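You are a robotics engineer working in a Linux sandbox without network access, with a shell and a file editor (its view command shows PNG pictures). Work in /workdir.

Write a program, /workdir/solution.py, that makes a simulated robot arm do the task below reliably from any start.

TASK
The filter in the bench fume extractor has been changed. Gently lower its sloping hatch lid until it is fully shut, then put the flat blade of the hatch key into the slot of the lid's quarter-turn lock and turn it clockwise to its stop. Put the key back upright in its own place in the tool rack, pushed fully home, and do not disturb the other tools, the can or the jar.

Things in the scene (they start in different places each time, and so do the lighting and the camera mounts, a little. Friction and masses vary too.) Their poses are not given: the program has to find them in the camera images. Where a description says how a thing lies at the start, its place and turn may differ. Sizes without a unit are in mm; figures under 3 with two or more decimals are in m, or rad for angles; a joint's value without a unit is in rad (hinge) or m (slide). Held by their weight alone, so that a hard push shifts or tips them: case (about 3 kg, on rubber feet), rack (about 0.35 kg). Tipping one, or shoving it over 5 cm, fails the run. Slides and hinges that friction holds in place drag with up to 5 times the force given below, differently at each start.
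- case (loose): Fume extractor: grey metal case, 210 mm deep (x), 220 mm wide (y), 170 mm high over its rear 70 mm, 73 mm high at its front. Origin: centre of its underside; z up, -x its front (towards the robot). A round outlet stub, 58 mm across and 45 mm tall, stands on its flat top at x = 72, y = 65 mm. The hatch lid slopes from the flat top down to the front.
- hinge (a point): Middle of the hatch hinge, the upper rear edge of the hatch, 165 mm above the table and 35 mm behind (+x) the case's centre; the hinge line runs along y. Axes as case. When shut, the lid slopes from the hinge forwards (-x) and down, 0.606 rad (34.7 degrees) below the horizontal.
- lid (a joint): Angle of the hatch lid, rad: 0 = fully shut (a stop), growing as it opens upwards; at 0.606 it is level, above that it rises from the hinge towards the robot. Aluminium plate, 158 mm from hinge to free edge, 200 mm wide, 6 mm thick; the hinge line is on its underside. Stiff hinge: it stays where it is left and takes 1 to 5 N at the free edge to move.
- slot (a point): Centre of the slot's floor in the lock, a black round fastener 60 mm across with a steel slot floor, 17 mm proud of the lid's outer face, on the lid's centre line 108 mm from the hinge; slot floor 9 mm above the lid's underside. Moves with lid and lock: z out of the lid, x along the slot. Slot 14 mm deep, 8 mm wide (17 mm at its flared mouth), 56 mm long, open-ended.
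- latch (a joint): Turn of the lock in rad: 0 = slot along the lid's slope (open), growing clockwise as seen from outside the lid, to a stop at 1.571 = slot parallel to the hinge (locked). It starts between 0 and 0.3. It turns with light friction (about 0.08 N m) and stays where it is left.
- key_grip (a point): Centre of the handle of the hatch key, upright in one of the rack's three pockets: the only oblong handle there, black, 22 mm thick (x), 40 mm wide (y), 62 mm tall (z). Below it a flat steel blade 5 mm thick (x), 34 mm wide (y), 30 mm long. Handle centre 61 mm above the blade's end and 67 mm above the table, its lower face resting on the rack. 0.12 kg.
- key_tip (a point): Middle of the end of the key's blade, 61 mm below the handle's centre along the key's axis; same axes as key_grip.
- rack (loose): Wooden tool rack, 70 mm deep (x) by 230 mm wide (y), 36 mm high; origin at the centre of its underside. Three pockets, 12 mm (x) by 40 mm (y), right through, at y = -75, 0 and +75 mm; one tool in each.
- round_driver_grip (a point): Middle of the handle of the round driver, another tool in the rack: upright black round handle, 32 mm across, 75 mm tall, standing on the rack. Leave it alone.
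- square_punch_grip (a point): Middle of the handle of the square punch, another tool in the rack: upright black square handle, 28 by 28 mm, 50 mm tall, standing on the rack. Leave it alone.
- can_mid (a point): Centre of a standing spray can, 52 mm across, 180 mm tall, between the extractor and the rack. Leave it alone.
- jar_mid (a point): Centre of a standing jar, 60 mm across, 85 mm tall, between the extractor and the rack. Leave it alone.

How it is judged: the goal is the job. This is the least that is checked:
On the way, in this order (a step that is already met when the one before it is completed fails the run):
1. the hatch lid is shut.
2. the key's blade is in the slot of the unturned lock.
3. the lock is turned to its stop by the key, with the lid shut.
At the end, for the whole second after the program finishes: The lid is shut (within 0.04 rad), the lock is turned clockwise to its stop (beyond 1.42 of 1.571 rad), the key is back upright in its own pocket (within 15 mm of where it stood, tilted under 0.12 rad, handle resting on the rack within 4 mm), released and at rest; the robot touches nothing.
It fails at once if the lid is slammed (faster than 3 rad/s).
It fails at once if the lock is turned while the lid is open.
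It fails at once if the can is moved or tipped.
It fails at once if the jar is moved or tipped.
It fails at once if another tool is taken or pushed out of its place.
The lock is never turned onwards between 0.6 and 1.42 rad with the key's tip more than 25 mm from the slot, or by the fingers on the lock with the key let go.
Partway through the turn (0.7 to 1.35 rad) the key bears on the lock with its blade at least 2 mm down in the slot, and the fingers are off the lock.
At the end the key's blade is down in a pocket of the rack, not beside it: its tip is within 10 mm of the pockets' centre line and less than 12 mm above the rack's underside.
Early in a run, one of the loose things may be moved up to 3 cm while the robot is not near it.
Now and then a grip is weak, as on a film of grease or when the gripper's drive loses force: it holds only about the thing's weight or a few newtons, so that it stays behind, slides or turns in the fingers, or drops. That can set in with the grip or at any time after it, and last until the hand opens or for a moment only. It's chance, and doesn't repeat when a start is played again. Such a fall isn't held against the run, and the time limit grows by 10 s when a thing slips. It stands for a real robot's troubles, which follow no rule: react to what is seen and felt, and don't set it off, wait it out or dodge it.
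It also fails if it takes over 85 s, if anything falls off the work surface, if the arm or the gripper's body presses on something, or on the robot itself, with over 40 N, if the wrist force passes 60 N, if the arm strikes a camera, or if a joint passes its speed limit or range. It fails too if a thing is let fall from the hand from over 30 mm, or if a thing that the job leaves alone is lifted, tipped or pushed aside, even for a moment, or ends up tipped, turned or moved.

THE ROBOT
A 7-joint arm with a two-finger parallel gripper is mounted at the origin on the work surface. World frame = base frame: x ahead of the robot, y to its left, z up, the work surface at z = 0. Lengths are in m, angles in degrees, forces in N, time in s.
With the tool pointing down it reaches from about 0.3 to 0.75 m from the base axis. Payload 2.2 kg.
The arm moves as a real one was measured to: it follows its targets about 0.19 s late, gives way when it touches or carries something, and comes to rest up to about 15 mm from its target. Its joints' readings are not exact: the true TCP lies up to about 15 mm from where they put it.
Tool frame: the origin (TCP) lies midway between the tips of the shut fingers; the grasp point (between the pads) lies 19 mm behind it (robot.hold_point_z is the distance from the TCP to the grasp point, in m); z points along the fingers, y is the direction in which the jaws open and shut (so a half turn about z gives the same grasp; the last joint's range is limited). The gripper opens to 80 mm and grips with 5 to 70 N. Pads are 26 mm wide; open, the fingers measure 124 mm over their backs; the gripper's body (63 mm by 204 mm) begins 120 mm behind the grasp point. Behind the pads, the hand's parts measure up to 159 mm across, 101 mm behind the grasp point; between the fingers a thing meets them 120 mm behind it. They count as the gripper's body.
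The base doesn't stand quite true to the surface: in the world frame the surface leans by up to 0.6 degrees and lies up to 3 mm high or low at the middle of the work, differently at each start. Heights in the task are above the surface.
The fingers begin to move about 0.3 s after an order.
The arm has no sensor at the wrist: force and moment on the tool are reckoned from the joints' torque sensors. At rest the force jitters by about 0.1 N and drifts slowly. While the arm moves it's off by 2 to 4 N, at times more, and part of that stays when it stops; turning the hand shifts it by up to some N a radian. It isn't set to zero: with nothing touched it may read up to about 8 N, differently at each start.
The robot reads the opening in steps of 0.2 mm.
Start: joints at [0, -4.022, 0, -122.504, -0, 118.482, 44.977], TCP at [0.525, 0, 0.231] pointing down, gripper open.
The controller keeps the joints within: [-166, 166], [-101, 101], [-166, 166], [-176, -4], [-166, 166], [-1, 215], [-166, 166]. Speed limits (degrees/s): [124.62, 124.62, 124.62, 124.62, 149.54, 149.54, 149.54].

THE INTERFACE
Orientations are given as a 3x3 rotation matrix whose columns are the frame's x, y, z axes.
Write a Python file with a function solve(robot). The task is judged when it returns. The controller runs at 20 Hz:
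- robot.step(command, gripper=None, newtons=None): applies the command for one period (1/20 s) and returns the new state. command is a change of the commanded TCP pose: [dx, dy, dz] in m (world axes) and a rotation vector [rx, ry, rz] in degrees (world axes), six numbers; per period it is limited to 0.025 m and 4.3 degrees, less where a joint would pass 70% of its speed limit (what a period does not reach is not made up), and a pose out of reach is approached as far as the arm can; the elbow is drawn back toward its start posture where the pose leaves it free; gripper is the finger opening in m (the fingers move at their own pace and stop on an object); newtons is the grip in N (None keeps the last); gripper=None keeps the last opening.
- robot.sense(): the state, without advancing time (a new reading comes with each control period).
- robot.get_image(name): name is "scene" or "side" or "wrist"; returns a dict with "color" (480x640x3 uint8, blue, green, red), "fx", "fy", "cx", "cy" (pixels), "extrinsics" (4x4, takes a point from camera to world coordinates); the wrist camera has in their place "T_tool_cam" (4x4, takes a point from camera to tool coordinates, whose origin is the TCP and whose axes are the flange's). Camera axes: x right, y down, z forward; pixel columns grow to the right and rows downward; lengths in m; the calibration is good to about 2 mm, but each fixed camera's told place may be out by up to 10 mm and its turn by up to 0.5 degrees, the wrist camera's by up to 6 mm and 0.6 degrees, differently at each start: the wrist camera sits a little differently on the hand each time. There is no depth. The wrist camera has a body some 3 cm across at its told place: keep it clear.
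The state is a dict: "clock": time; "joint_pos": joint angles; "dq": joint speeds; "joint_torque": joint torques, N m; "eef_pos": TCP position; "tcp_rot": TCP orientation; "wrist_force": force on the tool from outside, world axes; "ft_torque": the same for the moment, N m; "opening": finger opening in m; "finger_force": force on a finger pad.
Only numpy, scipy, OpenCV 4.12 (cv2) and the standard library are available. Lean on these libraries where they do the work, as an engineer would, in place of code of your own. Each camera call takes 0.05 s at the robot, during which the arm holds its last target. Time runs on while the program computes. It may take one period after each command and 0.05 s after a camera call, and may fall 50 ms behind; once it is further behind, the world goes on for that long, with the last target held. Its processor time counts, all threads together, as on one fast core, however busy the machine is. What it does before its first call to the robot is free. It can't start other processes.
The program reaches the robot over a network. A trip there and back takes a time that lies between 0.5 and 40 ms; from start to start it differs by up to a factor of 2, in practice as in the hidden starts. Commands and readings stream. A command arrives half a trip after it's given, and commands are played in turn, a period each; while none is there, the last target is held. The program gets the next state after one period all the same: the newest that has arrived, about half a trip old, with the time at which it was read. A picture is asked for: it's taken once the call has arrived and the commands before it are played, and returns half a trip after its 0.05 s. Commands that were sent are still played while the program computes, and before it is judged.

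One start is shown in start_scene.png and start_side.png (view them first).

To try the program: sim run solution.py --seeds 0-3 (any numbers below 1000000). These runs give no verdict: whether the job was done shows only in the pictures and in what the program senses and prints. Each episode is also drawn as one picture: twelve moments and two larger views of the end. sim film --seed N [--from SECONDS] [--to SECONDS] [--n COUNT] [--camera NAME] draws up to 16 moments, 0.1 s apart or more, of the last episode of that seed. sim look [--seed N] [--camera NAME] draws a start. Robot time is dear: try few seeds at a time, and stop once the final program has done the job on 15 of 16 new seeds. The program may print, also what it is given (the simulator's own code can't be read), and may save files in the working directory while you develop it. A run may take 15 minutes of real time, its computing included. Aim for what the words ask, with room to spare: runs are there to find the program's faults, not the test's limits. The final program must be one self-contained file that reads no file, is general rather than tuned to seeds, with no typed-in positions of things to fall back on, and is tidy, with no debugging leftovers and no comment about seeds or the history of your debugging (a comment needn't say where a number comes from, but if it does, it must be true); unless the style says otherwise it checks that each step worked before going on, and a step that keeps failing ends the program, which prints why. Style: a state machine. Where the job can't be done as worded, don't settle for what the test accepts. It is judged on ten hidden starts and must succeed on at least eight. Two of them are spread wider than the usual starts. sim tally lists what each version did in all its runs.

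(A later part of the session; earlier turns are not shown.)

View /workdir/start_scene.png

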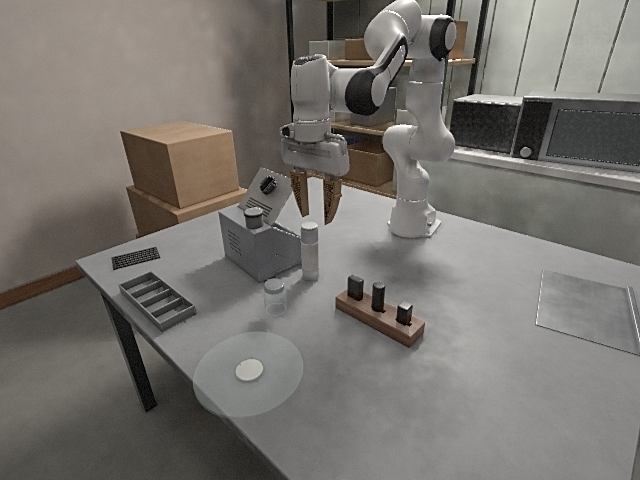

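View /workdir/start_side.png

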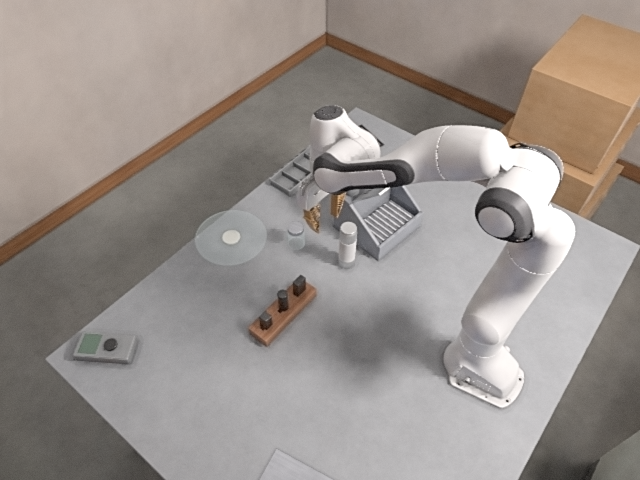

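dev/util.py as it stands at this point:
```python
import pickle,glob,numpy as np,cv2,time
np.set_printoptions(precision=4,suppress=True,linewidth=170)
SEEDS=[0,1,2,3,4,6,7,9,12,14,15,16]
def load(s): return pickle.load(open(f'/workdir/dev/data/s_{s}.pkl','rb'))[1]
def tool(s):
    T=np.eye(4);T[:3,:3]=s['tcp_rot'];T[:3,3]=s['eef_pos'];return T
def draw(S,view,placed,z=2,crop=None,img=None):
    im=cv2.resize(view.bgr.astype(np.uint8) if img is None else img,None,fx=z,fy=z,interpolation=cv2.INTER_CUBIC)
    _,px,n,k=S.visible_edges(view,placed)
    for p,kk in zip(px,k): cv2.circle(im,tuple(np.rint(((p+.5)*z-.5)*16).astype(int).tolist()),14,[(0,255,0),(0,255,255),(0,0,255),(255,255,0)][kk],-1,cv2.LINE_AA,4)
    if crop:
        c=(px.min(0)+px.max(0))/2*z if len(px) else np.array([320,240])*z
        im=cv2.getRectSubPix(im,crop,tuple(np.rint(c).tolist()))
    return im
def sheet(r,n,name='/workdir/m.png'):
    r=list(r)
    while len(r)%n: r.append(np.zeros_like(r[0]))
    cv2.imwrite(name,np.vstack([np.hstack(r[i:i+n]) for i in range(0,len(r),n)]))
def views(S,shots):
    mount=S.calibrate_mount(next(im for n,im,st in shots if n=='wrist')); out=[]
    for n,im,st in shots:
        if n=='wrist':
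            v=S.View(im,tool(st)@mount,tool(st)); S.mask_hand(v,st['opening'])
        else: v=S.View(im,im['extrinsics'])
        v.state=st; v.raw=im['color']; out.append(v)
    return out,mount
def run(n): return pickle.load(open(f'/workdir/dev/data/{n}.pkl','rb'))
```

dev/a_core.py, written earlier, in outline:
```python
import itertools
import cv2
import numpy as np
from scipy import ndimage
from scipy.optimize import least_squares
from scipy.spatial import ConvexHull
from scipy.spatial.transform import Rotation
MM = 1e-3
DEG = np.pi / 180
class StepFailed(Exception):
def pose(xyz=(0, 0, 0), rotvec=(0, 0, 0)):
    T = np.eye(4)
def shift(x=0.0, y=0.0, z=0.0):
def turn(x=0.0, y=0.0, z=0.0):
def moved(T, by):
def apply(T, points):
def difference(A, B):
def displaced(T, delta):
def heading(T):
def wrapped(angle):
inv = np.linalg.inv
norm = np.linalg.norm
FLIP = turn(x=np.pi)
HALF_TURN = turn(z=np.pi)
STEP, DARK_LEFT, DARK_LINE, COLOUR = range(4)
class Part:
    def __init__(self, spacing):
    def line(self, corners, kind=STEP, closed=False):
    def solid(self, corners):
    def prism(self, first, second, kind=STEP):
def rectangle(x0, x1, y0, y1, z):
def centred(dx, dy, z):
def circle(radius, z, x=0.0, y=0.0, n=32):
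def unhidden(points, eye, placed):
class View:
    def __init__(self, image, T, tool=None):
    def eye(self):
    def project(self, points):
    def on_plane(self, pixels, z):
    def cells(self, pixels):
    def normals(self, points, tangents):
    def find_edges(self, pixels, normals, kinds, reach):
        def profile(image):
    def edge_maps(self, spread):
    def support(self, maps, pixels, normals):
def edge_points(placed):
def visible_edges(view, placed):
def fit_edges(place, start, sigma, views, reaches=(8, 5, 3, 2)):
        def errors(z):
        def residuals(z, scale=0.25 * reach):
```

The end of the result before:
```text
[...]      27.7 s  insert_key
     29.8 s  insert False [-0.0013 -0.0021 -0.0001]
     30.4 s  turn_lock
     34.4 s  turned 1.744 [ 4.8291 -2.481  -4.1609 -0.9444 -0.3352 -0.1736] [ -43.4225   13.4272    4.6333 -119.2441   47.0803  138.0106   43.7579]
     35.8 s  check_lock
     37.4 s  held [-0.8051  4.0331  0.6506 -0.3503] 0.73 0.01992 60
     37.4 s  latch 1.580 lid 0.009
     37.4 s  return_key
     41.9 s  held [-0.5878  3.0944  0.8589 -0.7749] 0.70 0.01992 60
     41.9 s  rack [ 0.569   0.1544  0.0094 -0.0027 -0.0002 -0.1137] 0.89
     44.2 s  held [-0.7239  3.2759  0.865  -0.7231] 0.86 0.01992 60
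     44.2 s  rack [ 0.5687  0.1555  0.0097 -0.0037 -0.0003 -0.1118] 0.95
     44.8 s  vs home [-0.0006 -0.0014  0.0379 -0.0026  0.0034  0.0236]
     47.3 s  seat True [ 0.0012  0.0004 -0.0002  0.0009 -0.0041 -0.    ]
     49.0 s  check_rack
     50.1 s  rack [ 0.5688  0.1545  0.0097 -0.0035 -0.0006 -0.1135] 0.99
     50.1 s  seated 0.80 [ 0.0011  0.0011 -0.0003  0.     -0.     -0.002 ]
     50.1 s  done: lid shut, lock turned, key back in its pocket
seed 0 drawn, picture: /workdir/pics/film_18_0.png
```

```bash
cd /workdir/dev; cat > t10.py <<'E'
from util import *
import sys
from a_core import *
r=[]
for n,idx in(('b_4',(6,7,9,10,11,12)),('b_0',(6,7,9,10,11,12))):
    log,shots,_=run(n); W=[im['color'] for k,im,st in shots if k=='wrist']
    r+=[cv2.resize((255*(W[i][130:350,260:400]/255)**.7).astype(np.uint8),None,fx=2.3*1.0,fy=2.3*1.0,interpolation=cv2.INTER_CUBIC) for i in idx]
    for tag,T,st in log[::3]:
        if tag in ('insert_key','turn_lock'):
            e=difference(tool(st),T);R=T[:3,:3]; print(tag,round(st['clock'],2),(e[:3]@R/MM).round(1),(e[3:]@R/DEG).round(1),(st['wrist_force']@R).round(1),(st['ft_torque']@R).round(2),st['opening'],st['joint_torque'][6].round(2))
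sheet(r,6)
E
python3 t10.py
```

View /workdir/m.png

```text
insert_key 28.98 [0.7 0.9 1.1] [-0.   0.1 -0.1] [1.4 3.3 0.2] [-0.38  1.26 -0.18] 0.01992 0.55
insert_key 29.13 [ 0.7  0.6 -0.4] [-0.   0.2 -0.1] [0.7 4.8 1.3] [-0.57  1.23 -0.22] 0.01992 0.61
insert_key 29.28 [-0.6 -0.2 -2.7] [-0.  0. -0.] [1.  2.8 2.6] [-0.23  1.32 -0.14] 0.01992 0.51
insert_key 29.43 [-0.9 -1.4 -2.3] [ 0.  -0.1  0. ] [1.4 2.9 1.4] [-0.29  1.34 -0.17] 0.01992 0.52
insert_key 29.58 [-0.8 -1.8 -4.1] [ 0.1 -0.2  0. ] [2.  2.4 0.8] [-0.23  1.41 -0.16] 0.01992 0.53
insert_key 29.73 [-0.3 -2.3 -5.7] [ 0.1 -0.2  0. ] [2.3 2.  2.1] [-0.13  1.52 -0.16] 0.01992 0.52
insert_key 29.88 [ 1.  -2.7 -6. ] [ 0.1 -0.1 -0. ] [-1.   0.8  1.1] [0.03 0.96 0.  ] 0.01992 0.35
insert_key 30.03 [ 2.3 -3.3 -5.8] [ 0.1  0.1 -0. ] [0.5 3.5 1. ] [-0.38  1.17 -0.16] 0.01992 0.52
insert_key 30.18 [ 2.9 -3.6 -5.9] [ 0.1  0.2 -0. ] [0.4 3.3 0.9] [-0.36  1.17 -0.15] 0.01992 0.51
insert_key 30.33 [ 2.  -2.7 -6.4] [ 0.   0.1 -0. ] [2.  3.7 2.5] [-0.39  1.5  -0.22] 0.01992 0.57
insert_key 30.48 [ 0.6 -0.3 -8.1] [-0.1 -0.  -0. ] [1.2 3.3 1.2] [-0.33  1.3  -0.17] 0.01992 0.53
insert_key 30.63 [-0.3  0.1 -7.5] [-0. -0.  0.] [0.9 4.  0.7] [-0.46  1.23 -0.2 ] 0.01992 0.56
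insert_key 30.78 [-0.4  0.1 -6.5] [0. 0. 0.] [0.6 2.8 0.9] [-0.27  1.2  -0.13] 0.01992 0.5
insert_key 30.93 [-0.9  1.6 -8.9] [-0.1 -0.1  0. ] [ 1.2  0.9 -3.4] [ 0.3   1.48 -0.15] 0.01992 0.5
insert_key 31.08 [ -1.    1.8 -10.5] [-0.1 -0.2  0. ] [ 2.8 -1.3 -6. ] [ 1.04  1.96 -0.18] 0.01992 0.52
insert_key 31.23 [-1.1  1.8 -8.5] [-0.1 -0.2  0. ] [ 2.5 -1.6 -7.3] [ 1.11  1.96 -0.17] 0.01992 0.51
insert_key 31.38 [-1.1  1.8 -2.1] [-0.1 -0.2  0. ] [ 2.5 -1.9 -7.3] [ 1.2   1.95 -0.16] 0.01992 0.46
insert_key 31.53 [-1.1  1.8  1.5] [-0.1 -0.2  0. ] [ 2.5 -2.1 -7.4] [ 1.22  1.96 -0.14] 0.01992 0.41
turn_lock 31.68 [-1.1  1.7  1.6] [-0.1 -0.3 -0.5] [ 2.7 -1.8 -7.5] [ 1.15  2.01 -0.14] 0.01992 0.53
turn_lock 31.83 [-1.1  1.5  1.7] [-0.1 -0.3 -3.2] [  1.4  -3.3 -10.6] [ 1.7   1.68 -0.21] 0.01992 0.67
turn_lock 31.98 [-1.1  0.5  1.9] [-0.1 -0.2 -5. ] [ -0.1  -3.7 -13.7] [ 2.26  1.25 -0.32] 0.01992 0.72
turn_lock 32.13 [-1.1 -0.4  1.8] [-0.1 -0.2 -5.8] [  0.1  -4.4 -10.9] [ 2.33  1.14 -0.53] 0.01992 0.92
turn_lock 32.28 [-1.  -0.5  1.9] [-0.1 -0.2 -6.2] [ -0.6  -4.3 -11.3] [ 2.52  0.86 -0.57] 0.01992 0.95
turn_lock 32.43 [-1.1 -0.7  1.8] [-0.1 -0.2 -6.1] [ -1.6  -4.8 -11.8] [ 2.67  0.51 -0.53] 0.01992 0.91
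turn_lock 32.58 [-1.1 -0.9  1.8] [-0.1 -0.2 -6. ] [ -2.6  -4.2 -10.3] [ 2.7   0.23 -0.55] 0.01992 0.92
turn_lock 32.73 [-1.1 -1.2  1.8] [-0.1 -0.2 -5.8] [ -3.5  -4.1 -11.5] [ 2.69 -0.18 -0.53] 0.01992 0.9
turn_lock 32.88 [-1.1 -1.3  1.8] [-0.1 -0.2 -5.7] [ -4.3  -4.9 -12.1] [ 2.86 -0.53 -0.5 ] 0.01992 0.87
turn_lock 33.03 [-1.2 -1.5  1.8] [-0.1 -0.2 -5.6] [ -4.6  -5.8 -10.4] [ 3.07 -0.71 -0.46] 0.01992 0.83
turn_lock 33.18 [-1.3 -1.7  1.7] [-0.2 -0.2 -5.5] [ -5.4  -4.7 -11.9] [ 2.86 -1.11 -0.5 ] 0.01992 0.87
turn_lock 33.33 [-1.3 -1.9  1.7] [-0.2 -0.2 -5.4] [ -5.3  -3.8 -10.6] [ 2.74 -1.23 -0.54] 0.01992 0.91
turn_lock 33.48 [-1.4 -2.   1.7] [-0.2 -0.2 -5.4] [ -5.6  -5.6 -10.8] [ 2.97 -1.49 -0.46] 0.01992 0.83
turn_lock 33.63 [-1.5 -2.2  1.7] [-0.2 -0.1 -5.4] [ -6.8  -5.1 -10. ] [ 2.87 -1.79 -0.43] 0.01992 0.8
turn_lock 33.78 [-1.6 -2.4  1.6] [-0.2 -0.1 -5.4] [ -7.  -2. -10.] [ 2.3  -1.99 -0.56] 0.01992 0.92
turn_lock 33.93 [-1.7 -2.5  1.6] [-0.2 -0.1 -5.3] [-7.  -3.7 -8.2] [ 2.53 -2.07 -0.46] 0.01992 0.82
turn_lock 34.08 [-1.7 -2.6  1.6] [-0.2 -0.1 -3.3] [-6.6 -4.2 -7.5] [ 2.58 -2.04 -0.42] 0.01992 0.69
turn_lock 34.23 [-1.7 -2.6  1.5] [-0.2 -0.1 -1.4] [-7.2 -5.1 -6.8] [ 2.79 -2.13 -0.39] 0.01992 0.7
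turn_lock 34.38 [-1.8 -2.6  1.6] [-0.2 -0.1 -1.4] [-6.5 -3.1 -6.6] [ 2.3  -1.91 -0.44] 0.01992 0.81
turn_lock 34.53 [-1.9 -2.6  1.5] [-0.1 -0.1 -1.5] [-6.3 -3.7 -5.7] [ 2.3  -1.85 -0.39] 0.01992 0.73
turn_lock 34.68 [-2.  -2.5  1.5] [ 0.  -0.1 -1.5] [-5.6 -3.1 -4.6] [ 2.22 -1.72 -0.43] 0.01992 0.77
turn_lock 34.83 [-2.  -2.4  1.4] [ 0.1 -0.1 -1.5] [-5.4 -4.5 -1.8] [ 2.51 -1.61 -0.36] 0.01992 0.73
turn_lock 34.98 [-2.1 -2.4  1.4] [ 0.2 -0.1 -1.6] [-5.2 -3.5 -1.3] [ 2.37 -1.62 -0.42] 0.01992 0.78
turn_lock 35.13 [-2.1 -2.4  1.3] [ 0.2 -0.1 -1.6] [-5.6 -4.6 -2.3] [ 2.5  -1.84 -0.37] 0.01992 0.72
turn_lock 35.28 [-2.1 -2.4  1.3] [ 0.2 -0.1 -1.7] [-7.1 -3.3 -1.7] [ 2.38 -2.15 -0.47] 0.01992 0.79
turn_lock 35.43 [-1.9 -2.4  1.3] [ 0.2 -0.1 -2. ] [-7.1 -4.9 -0.3] [ 2.62 -2.16 -0.68] 0.01992 1.02
turn_lock 35.58 [-0.9 -2.2  1.6] [ 0.2 -0.1 -2.4] [-5.6 -4.6  0.9] [ 2.49 -1.78 -0.83] 0.01992 1.2
turn_lock 35.73 [ 1.  -1.9  2.1] [ 0.2 -0.  -2.6] [-4.1 -3.5  0.9] [ 2.27 -1.64 -1.06] 0.02016 1.42
turn_lock 35.88 [ 2.4 -1.7  2.4] [ 0.1  0.  -0.7] [-4.1 -4.5  0.9] [ 2.47 -1.65 -1.05] 0.02016 1.34
turn_lock 36.03 [ 2.7 -1.4  2.4] [0.1 0.  2.4] [-3.7 -4.6  1.5] [ 2.48 -1.52 -0.99] 0.02016 0.55
turn_lock 36.18 [ 2.7 -1.1  2.4] [0.1 0.  4.7] [-4.6 -4.2  1.1] [ 2.52 -1.48 -0.56] 0.01992 0.17
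turn_lock 36.33 [ 3.  -0.7  2.3] [0.1 0.1 6. ] [-3.  -4.7  2. ] [ 2.67 -0.84 -0.14] 0.01992 -0.26
turn_lock 36.48 [4.5 0.4 1.4] [0.  0.2 5.6] [-1.4 -4.8  1.4] [ 2.64 -0.33 -0.05] 0.01992 -0.29
turn_lock 36.63 [5.5 1.4 1. ] [-0.1  0.3  3.4] [-1.8 -3.4  1. ] [ 2.35 -0.4  -0.1 ] 0.01992 -0.23
turn_lock 36.78 [5.5 1.6 5.3] [-0.   0.3  1.8] [-1.4 -5.   2.4] [ 2.65 -0.23  0.06] 0.01992 -0.43
turn_lock 36.93 [ 6.9  1.8 11.7] [0.2 0.5 0.8] [-1.8 -4.3  3.8] [ 2.76 -0.28 -0.01] 0.01992 -0.34
turn_lock 37.08 [10.2  3.2 13. ] [0.2 1.  0.1] [-0.7 -3.3  3.6] [ 1.78 -0.08 -0.01] 0.01992 -0.35
insert_key 27.79 [-0.4  0.3  0.3] [ 0. -0.  0.] [-2.5 -2.4  2.8] [ 0.14 -1.68 -0.15] 0.01992 0.46
insert_key 27.94 [-0.8  0.5 -1.9] [0.1 0.  0. ] [-2.9 -2.8  2.4] [ 0.24 -1.73 -0.15] 0.01992 0.48
insert_key 28.09 [-0.2  0.5 -1.9] [0. 0. 0.] [-1.4 -2.1  3. ] [ 0.08 -1.47 -0.07] 0.01992 0.39
insert_key 28.24 [ 0.5 -0.1 -0.9] [ 0. -0. -0.] [-2.9 -2.2  3.8] [ 0.07 -1.76 -0.16] 0.01992 0.47
insert_key 28.39 [ 0.5 -0.1 -2.8] [ 0. -0. -0.] [-1.  -1.9  3.4] [ 0.03 -1.42 -0.06] 0.01992 0.37
insert_key 28.54 [-0.   0.1 -3.9] [-0.  -0.1  0. ] [-1.5 -1.1  3. ] [-0.08 -1.5  -0.07] 0.01992 0.35
insert_key 28.69 [-0.7  0.  -3.8] [-0.  -0.2  0. ] [-1.1 -3.1  3.9] [ 0.22 -1.43 -0.07] 0.01992 0.34
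insert_key 28.84 [-1.3 -0.3 -3.6] [-0.  -0.3  0. ] [-2.8 -3.8  3.5] [ 0.34 -1.72 -0.17] 0.01992 0.41
insert_key 28.99 [-1.7 -0.4 -3.7] [-0.  -0.4  0. ] [-2.  -1.7  2.9] [ 0.02 -1.57 -0.1 ] 0.01992 0.31
insert_key 29.14 [-1.8 -0.3 -3.9] [-0.  -0.4 -0. ] [-2.1 -1.1  2.3] [-0.04 -1.59 -0.1 ] 0.01992 0.28
insert_key 29.29 [-1.7 -0.3 -4.1] [ 0.  -0.5 -0. ] [-2.4 -1.9  3.3] [ 0.05 -1.64 -0.12] 0.01992 0.26
insert_key 29.44 [-1.6  0.2 -5. ] [-0.  -0.5 -0.1] [-2.1 -2.1  0.9] [ 0.12 -1.58 -0.1 ] 0.01992 0.19
insert_key 29.59 [-1.1  1.3 -8.3] [-0.1 -0.4 -0. ] [-3.3 -3.2  0.4] [ 0.33 -1.78 -0.18] 0.01992 0.22
insert_key 29.74 [ -0.8   2.1 -11.1] [-0.2 -0.3 -0. ] [-2.  -3.3 -1.5] [ 0.37 -1.59 -0.09] 0.01992 0.07
insert_key 29.89 [ -0.7   2.1 -11.9] [-0.2 -0.2  0.1] [-3.2 -5.  -3.2] [ 0.8  -1.89 -0.13] 0.01992 0.05
insert_key 30.04 [ -0.6   2.2 -10. ] [-0.2 -0.1  0.2] [-3.2 -3.9 -5.3] [ 0.67 -1.94 -0.09] 0.01992 -0.08
insert_key 30.19 [-0.5  2.2 -3.9] [-0.1 -0.   0.3] [-2.9 -3.9 -5.1] [ 0.61 -1.92 -0.06] 0.01992 -0.13
insert_key 30.34 [-0.2  2.2  1. ] [-0.1  0.   0.3] [-2.5 -3.1 -4.2] [ 0.38 -1.84 -0.06] 0.01992 -0.17
turn_lock 30.49 [0.2 2.1 1.7] [-0.2  0.1  0.2] [-2.2 -2.9 -4.5] [ 0.33 -1.8  -0.03] 0.01992 -0.22
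turn_lock 30.64 [0.6 2.2 1.7] [-0.2  0.1 -2.4] [-3.  -2.5 -4.2] [ 0.16 -1.89 -0.1 ] 0.01992 0.53
turn_lock 30.79 [1.3 2.  1.8] [-0.1  0.3 -5.4] [-2.9 -5.3 -9.6] [ 1.12 -1.83 -0.17] 0.01992 0.56
turn_lock 30.94 [2.2 0.9 1.8] [-0.1  0.3 -6.4] [ -5.7  -6.9 -10.9] [ 1.65 -2.55 -0.33] 0.01992 0.64
turn_lock 31.09 [2.2 0.6 1.8] [-0.   0.3 -7. ] [-4.6 -4.4 -9.2] [ 0.64 -2.26 -0.49] 0.01992 0.85
turn_lock 31.24 [2.3 0.5 1.8] [-0.   0.3 -7. ] [-3.6 -2.7 -6. ] [-0.11 -2.04 -0.44] 0.01992 0.79
turn_lock 31.39 [2.3 0.4 1.7] [ 0.   0.3 -6.7] [-2.  -2.3 -5.5] [-0.33 -1.58 -0.39] 0.01992 0.74
turn_lock 31.54 [2.3 0.4 1.7] [ 0.   0.3 -6.3] [-1.1 -0.5 -4.8] [-0.83 -1.25 -0.37] 0.01992 0.71
turn_lock 31.69 [2.4 0.3 1.7] [ 0.1  0.3 -6. ] [-0.8 -1.1 -1.6] [-0.97 -1.09 -0.37] 0.01992 0.72
turn_lock 31.84 [2.4 0.3 1.7] [ 0.1  0.3 -5.7] [ 1.5 -0.6 -3.5] [-1.02 -0.55 -0.27] 0.01992 0.62
turn_lock 31.99 [2.4 0.3 1.7] [ 0.   0.3 -5.5] [ 0.9 -1.6 -4.5] [-0.81 -0.5  -0.32] 0.01992 0.67
turn_lock 32.14 [2.4 0.2 1.7] [ 0.   0.3 -5.4] [ 1.5 -1.  -6.1] [-0.85 -0.23 -0.29] 0.01992 0.65
turn_lock 32.29 [2.5 0.2 1.7] [ 0.   0.3 -5.3] [ 1.5 -1.5 -4.8] [-0.87 -0.12 -0.31] 0.01992 0.68
turn_lock 32.44 [2.5 0.1 1.7] [ 0.   0.3 -5.2] [ 3.1 -0.8 -3.7] [-1.07  0.29 -0.24] 0.01992 0.6
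turn_lock 32.59 [2.5 0.  1.7] [ 0.   0.3 -5.2] [ 5.2 -1.4 -4.5] [-0.93  0.77 -0.15] 0.01992 0.53
turn_lock 32.74 [ 2.5 -0.   1.7] [-0.   0.3 -5.1] [ 3.2 -2.7 -4.2] [-0.73  0.57 -0.27] 0.01992 0.64
turn_lock 32.89 [ 2.6 -0.   1.7] [-0.   0.3 -3. ] [ 4.1 -1.8 -4.3] [-0.89  0.79 -0.22] 0.01992 0.47
turn_lock 33.04 [ 2.6 -0.   1.7] [ 0.   0.3 -0.8] [ 4.2 -1.9 -3.5] [-0.97  0.8  -0.25] 0.01992 0.55
turn_lock 33.19 [ 2.6 -0.   1.7] [ 0.   0.3 -0.8] [ 5.4 -2.5 -3.6] [-0.91  1.04 -0.21] 0.01992 0.56
turn_lock 33.34 [ 2.6 -0.1  1.7] [ 0.   0.3 -1.1] [ 5.4 -2.3 -2.5] [-1.01  1.07 -0.2 ] 0.01992 0.55
turn_lock 33.49 [ 2.6 -0.1  1.7] [ 0.   0.3 -1.2] [ 5.1 -0.5 -2.8] [-1.35  1.07 -0.2 ] 0.01992 0.54
turn_lock 33.64 [ 2.6 -0.2  1.7] [ 0.   0.3 -1.4] [ 5.2 -0.8 -2.3] [-1.36  1.12 -0.21] 0.01992 0.56
turn_lock 33.79 [ 2.5 -0.2  1.7] [ 0.   0.3 -1.5] [ 5.9 -1.6 -2.7] [-1.18  1.34 -0.2 ] 0.01992 0.55
turn_lock 33.94 [ 2.5 -0.2  1.7] [ 0.   0.3 -1.6] [ 7.5 -1.2 -2.3] [-1.23  1.73 -0.14] 0.01992 0.49
turn_lock 34.09 [ 2.4 -0.2  1.7] [ 0.1  0.3 -1.6] [ 6.7 -2.4 -1.3] [-0.97  1.65 -0.27] 0.01992 0.59
turn_lock 34.24 [ 2.4 -0.2  1.6] [ 0.1  0.3 -2. ] [ 7.3 -2.5 -0.5] [-0.83  1.81 -0.49] 0.01992 0.83
turn_lock 34.39 [ 2.3 -0.3  1.6] [ 0.1  0.3 -2.4] [ 8.4 -3.4  1.5] [-0.68  2.01 -0.69] 0.02016 1.03
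turn_lock 34.54 [ 2.2 -0.3  1.6] [ 0.1  0.3 -1.5] [ 7.7 -3.3 -0.4] [-0.62  2.02 -0.94] 0.02016 1.24
turn_lock 34.69 [ 2.  -0.3  1.6] [0.1 0.3 1.2] [ 8.1 -3.6 -0. ] [-0.6   2.16 -0.95] 0.02016 0.79
turn_lock 34.84 [ 1.6 -0.4  1.6] [-0.1  0.2  4. ] [10.4 -1.6  1.8] [-1.05  2.66 -0.58] 0.02016 0.16
turn_lock 34.99 [ 1.5 -0.3  1.6] [-0.1  0.2  5.8] [ 8.5 -1.5  3. ] [-1.17  2.13 -0.16] 0.01992 -0.26
turn_lock 35.14 [ 0.2 -0.2  1.6] [-0.2  0.1  6. ] [ 6.3 -0.5  1. ] [-1.34  1.1   0.22] 0.01992 -0.6
turn_lock 35.29 [-3.4 -0.9  1.7] [-0.2 -0.1  4. ] [ 5.2 -0.6  0.2] [-1.27  0.94  0.19] 0.01992 -0.56
turn_lock 35.44 [-5.8 -1.4  5.7] [-0.2 -0.3  2.3] [ 4.5 -0.6  2.6] [-1.25  0.74  0.17] 0.01992 -0.56
turn_lock 35.59 [-7.9 -1.5 12.9] [-0.2 -0.7  0.8] [ 5.  -1.8  2.9] [-0.89  0.79  0.22] 0.01992 -0.59
turn_lock 35.74 [-7.2 -1.  14.4] [-0.1 -0.8 -0.1] [ 4.1 -1.4  3.6] [-1.    0.63  0.17] 0.01992 -0.55
```

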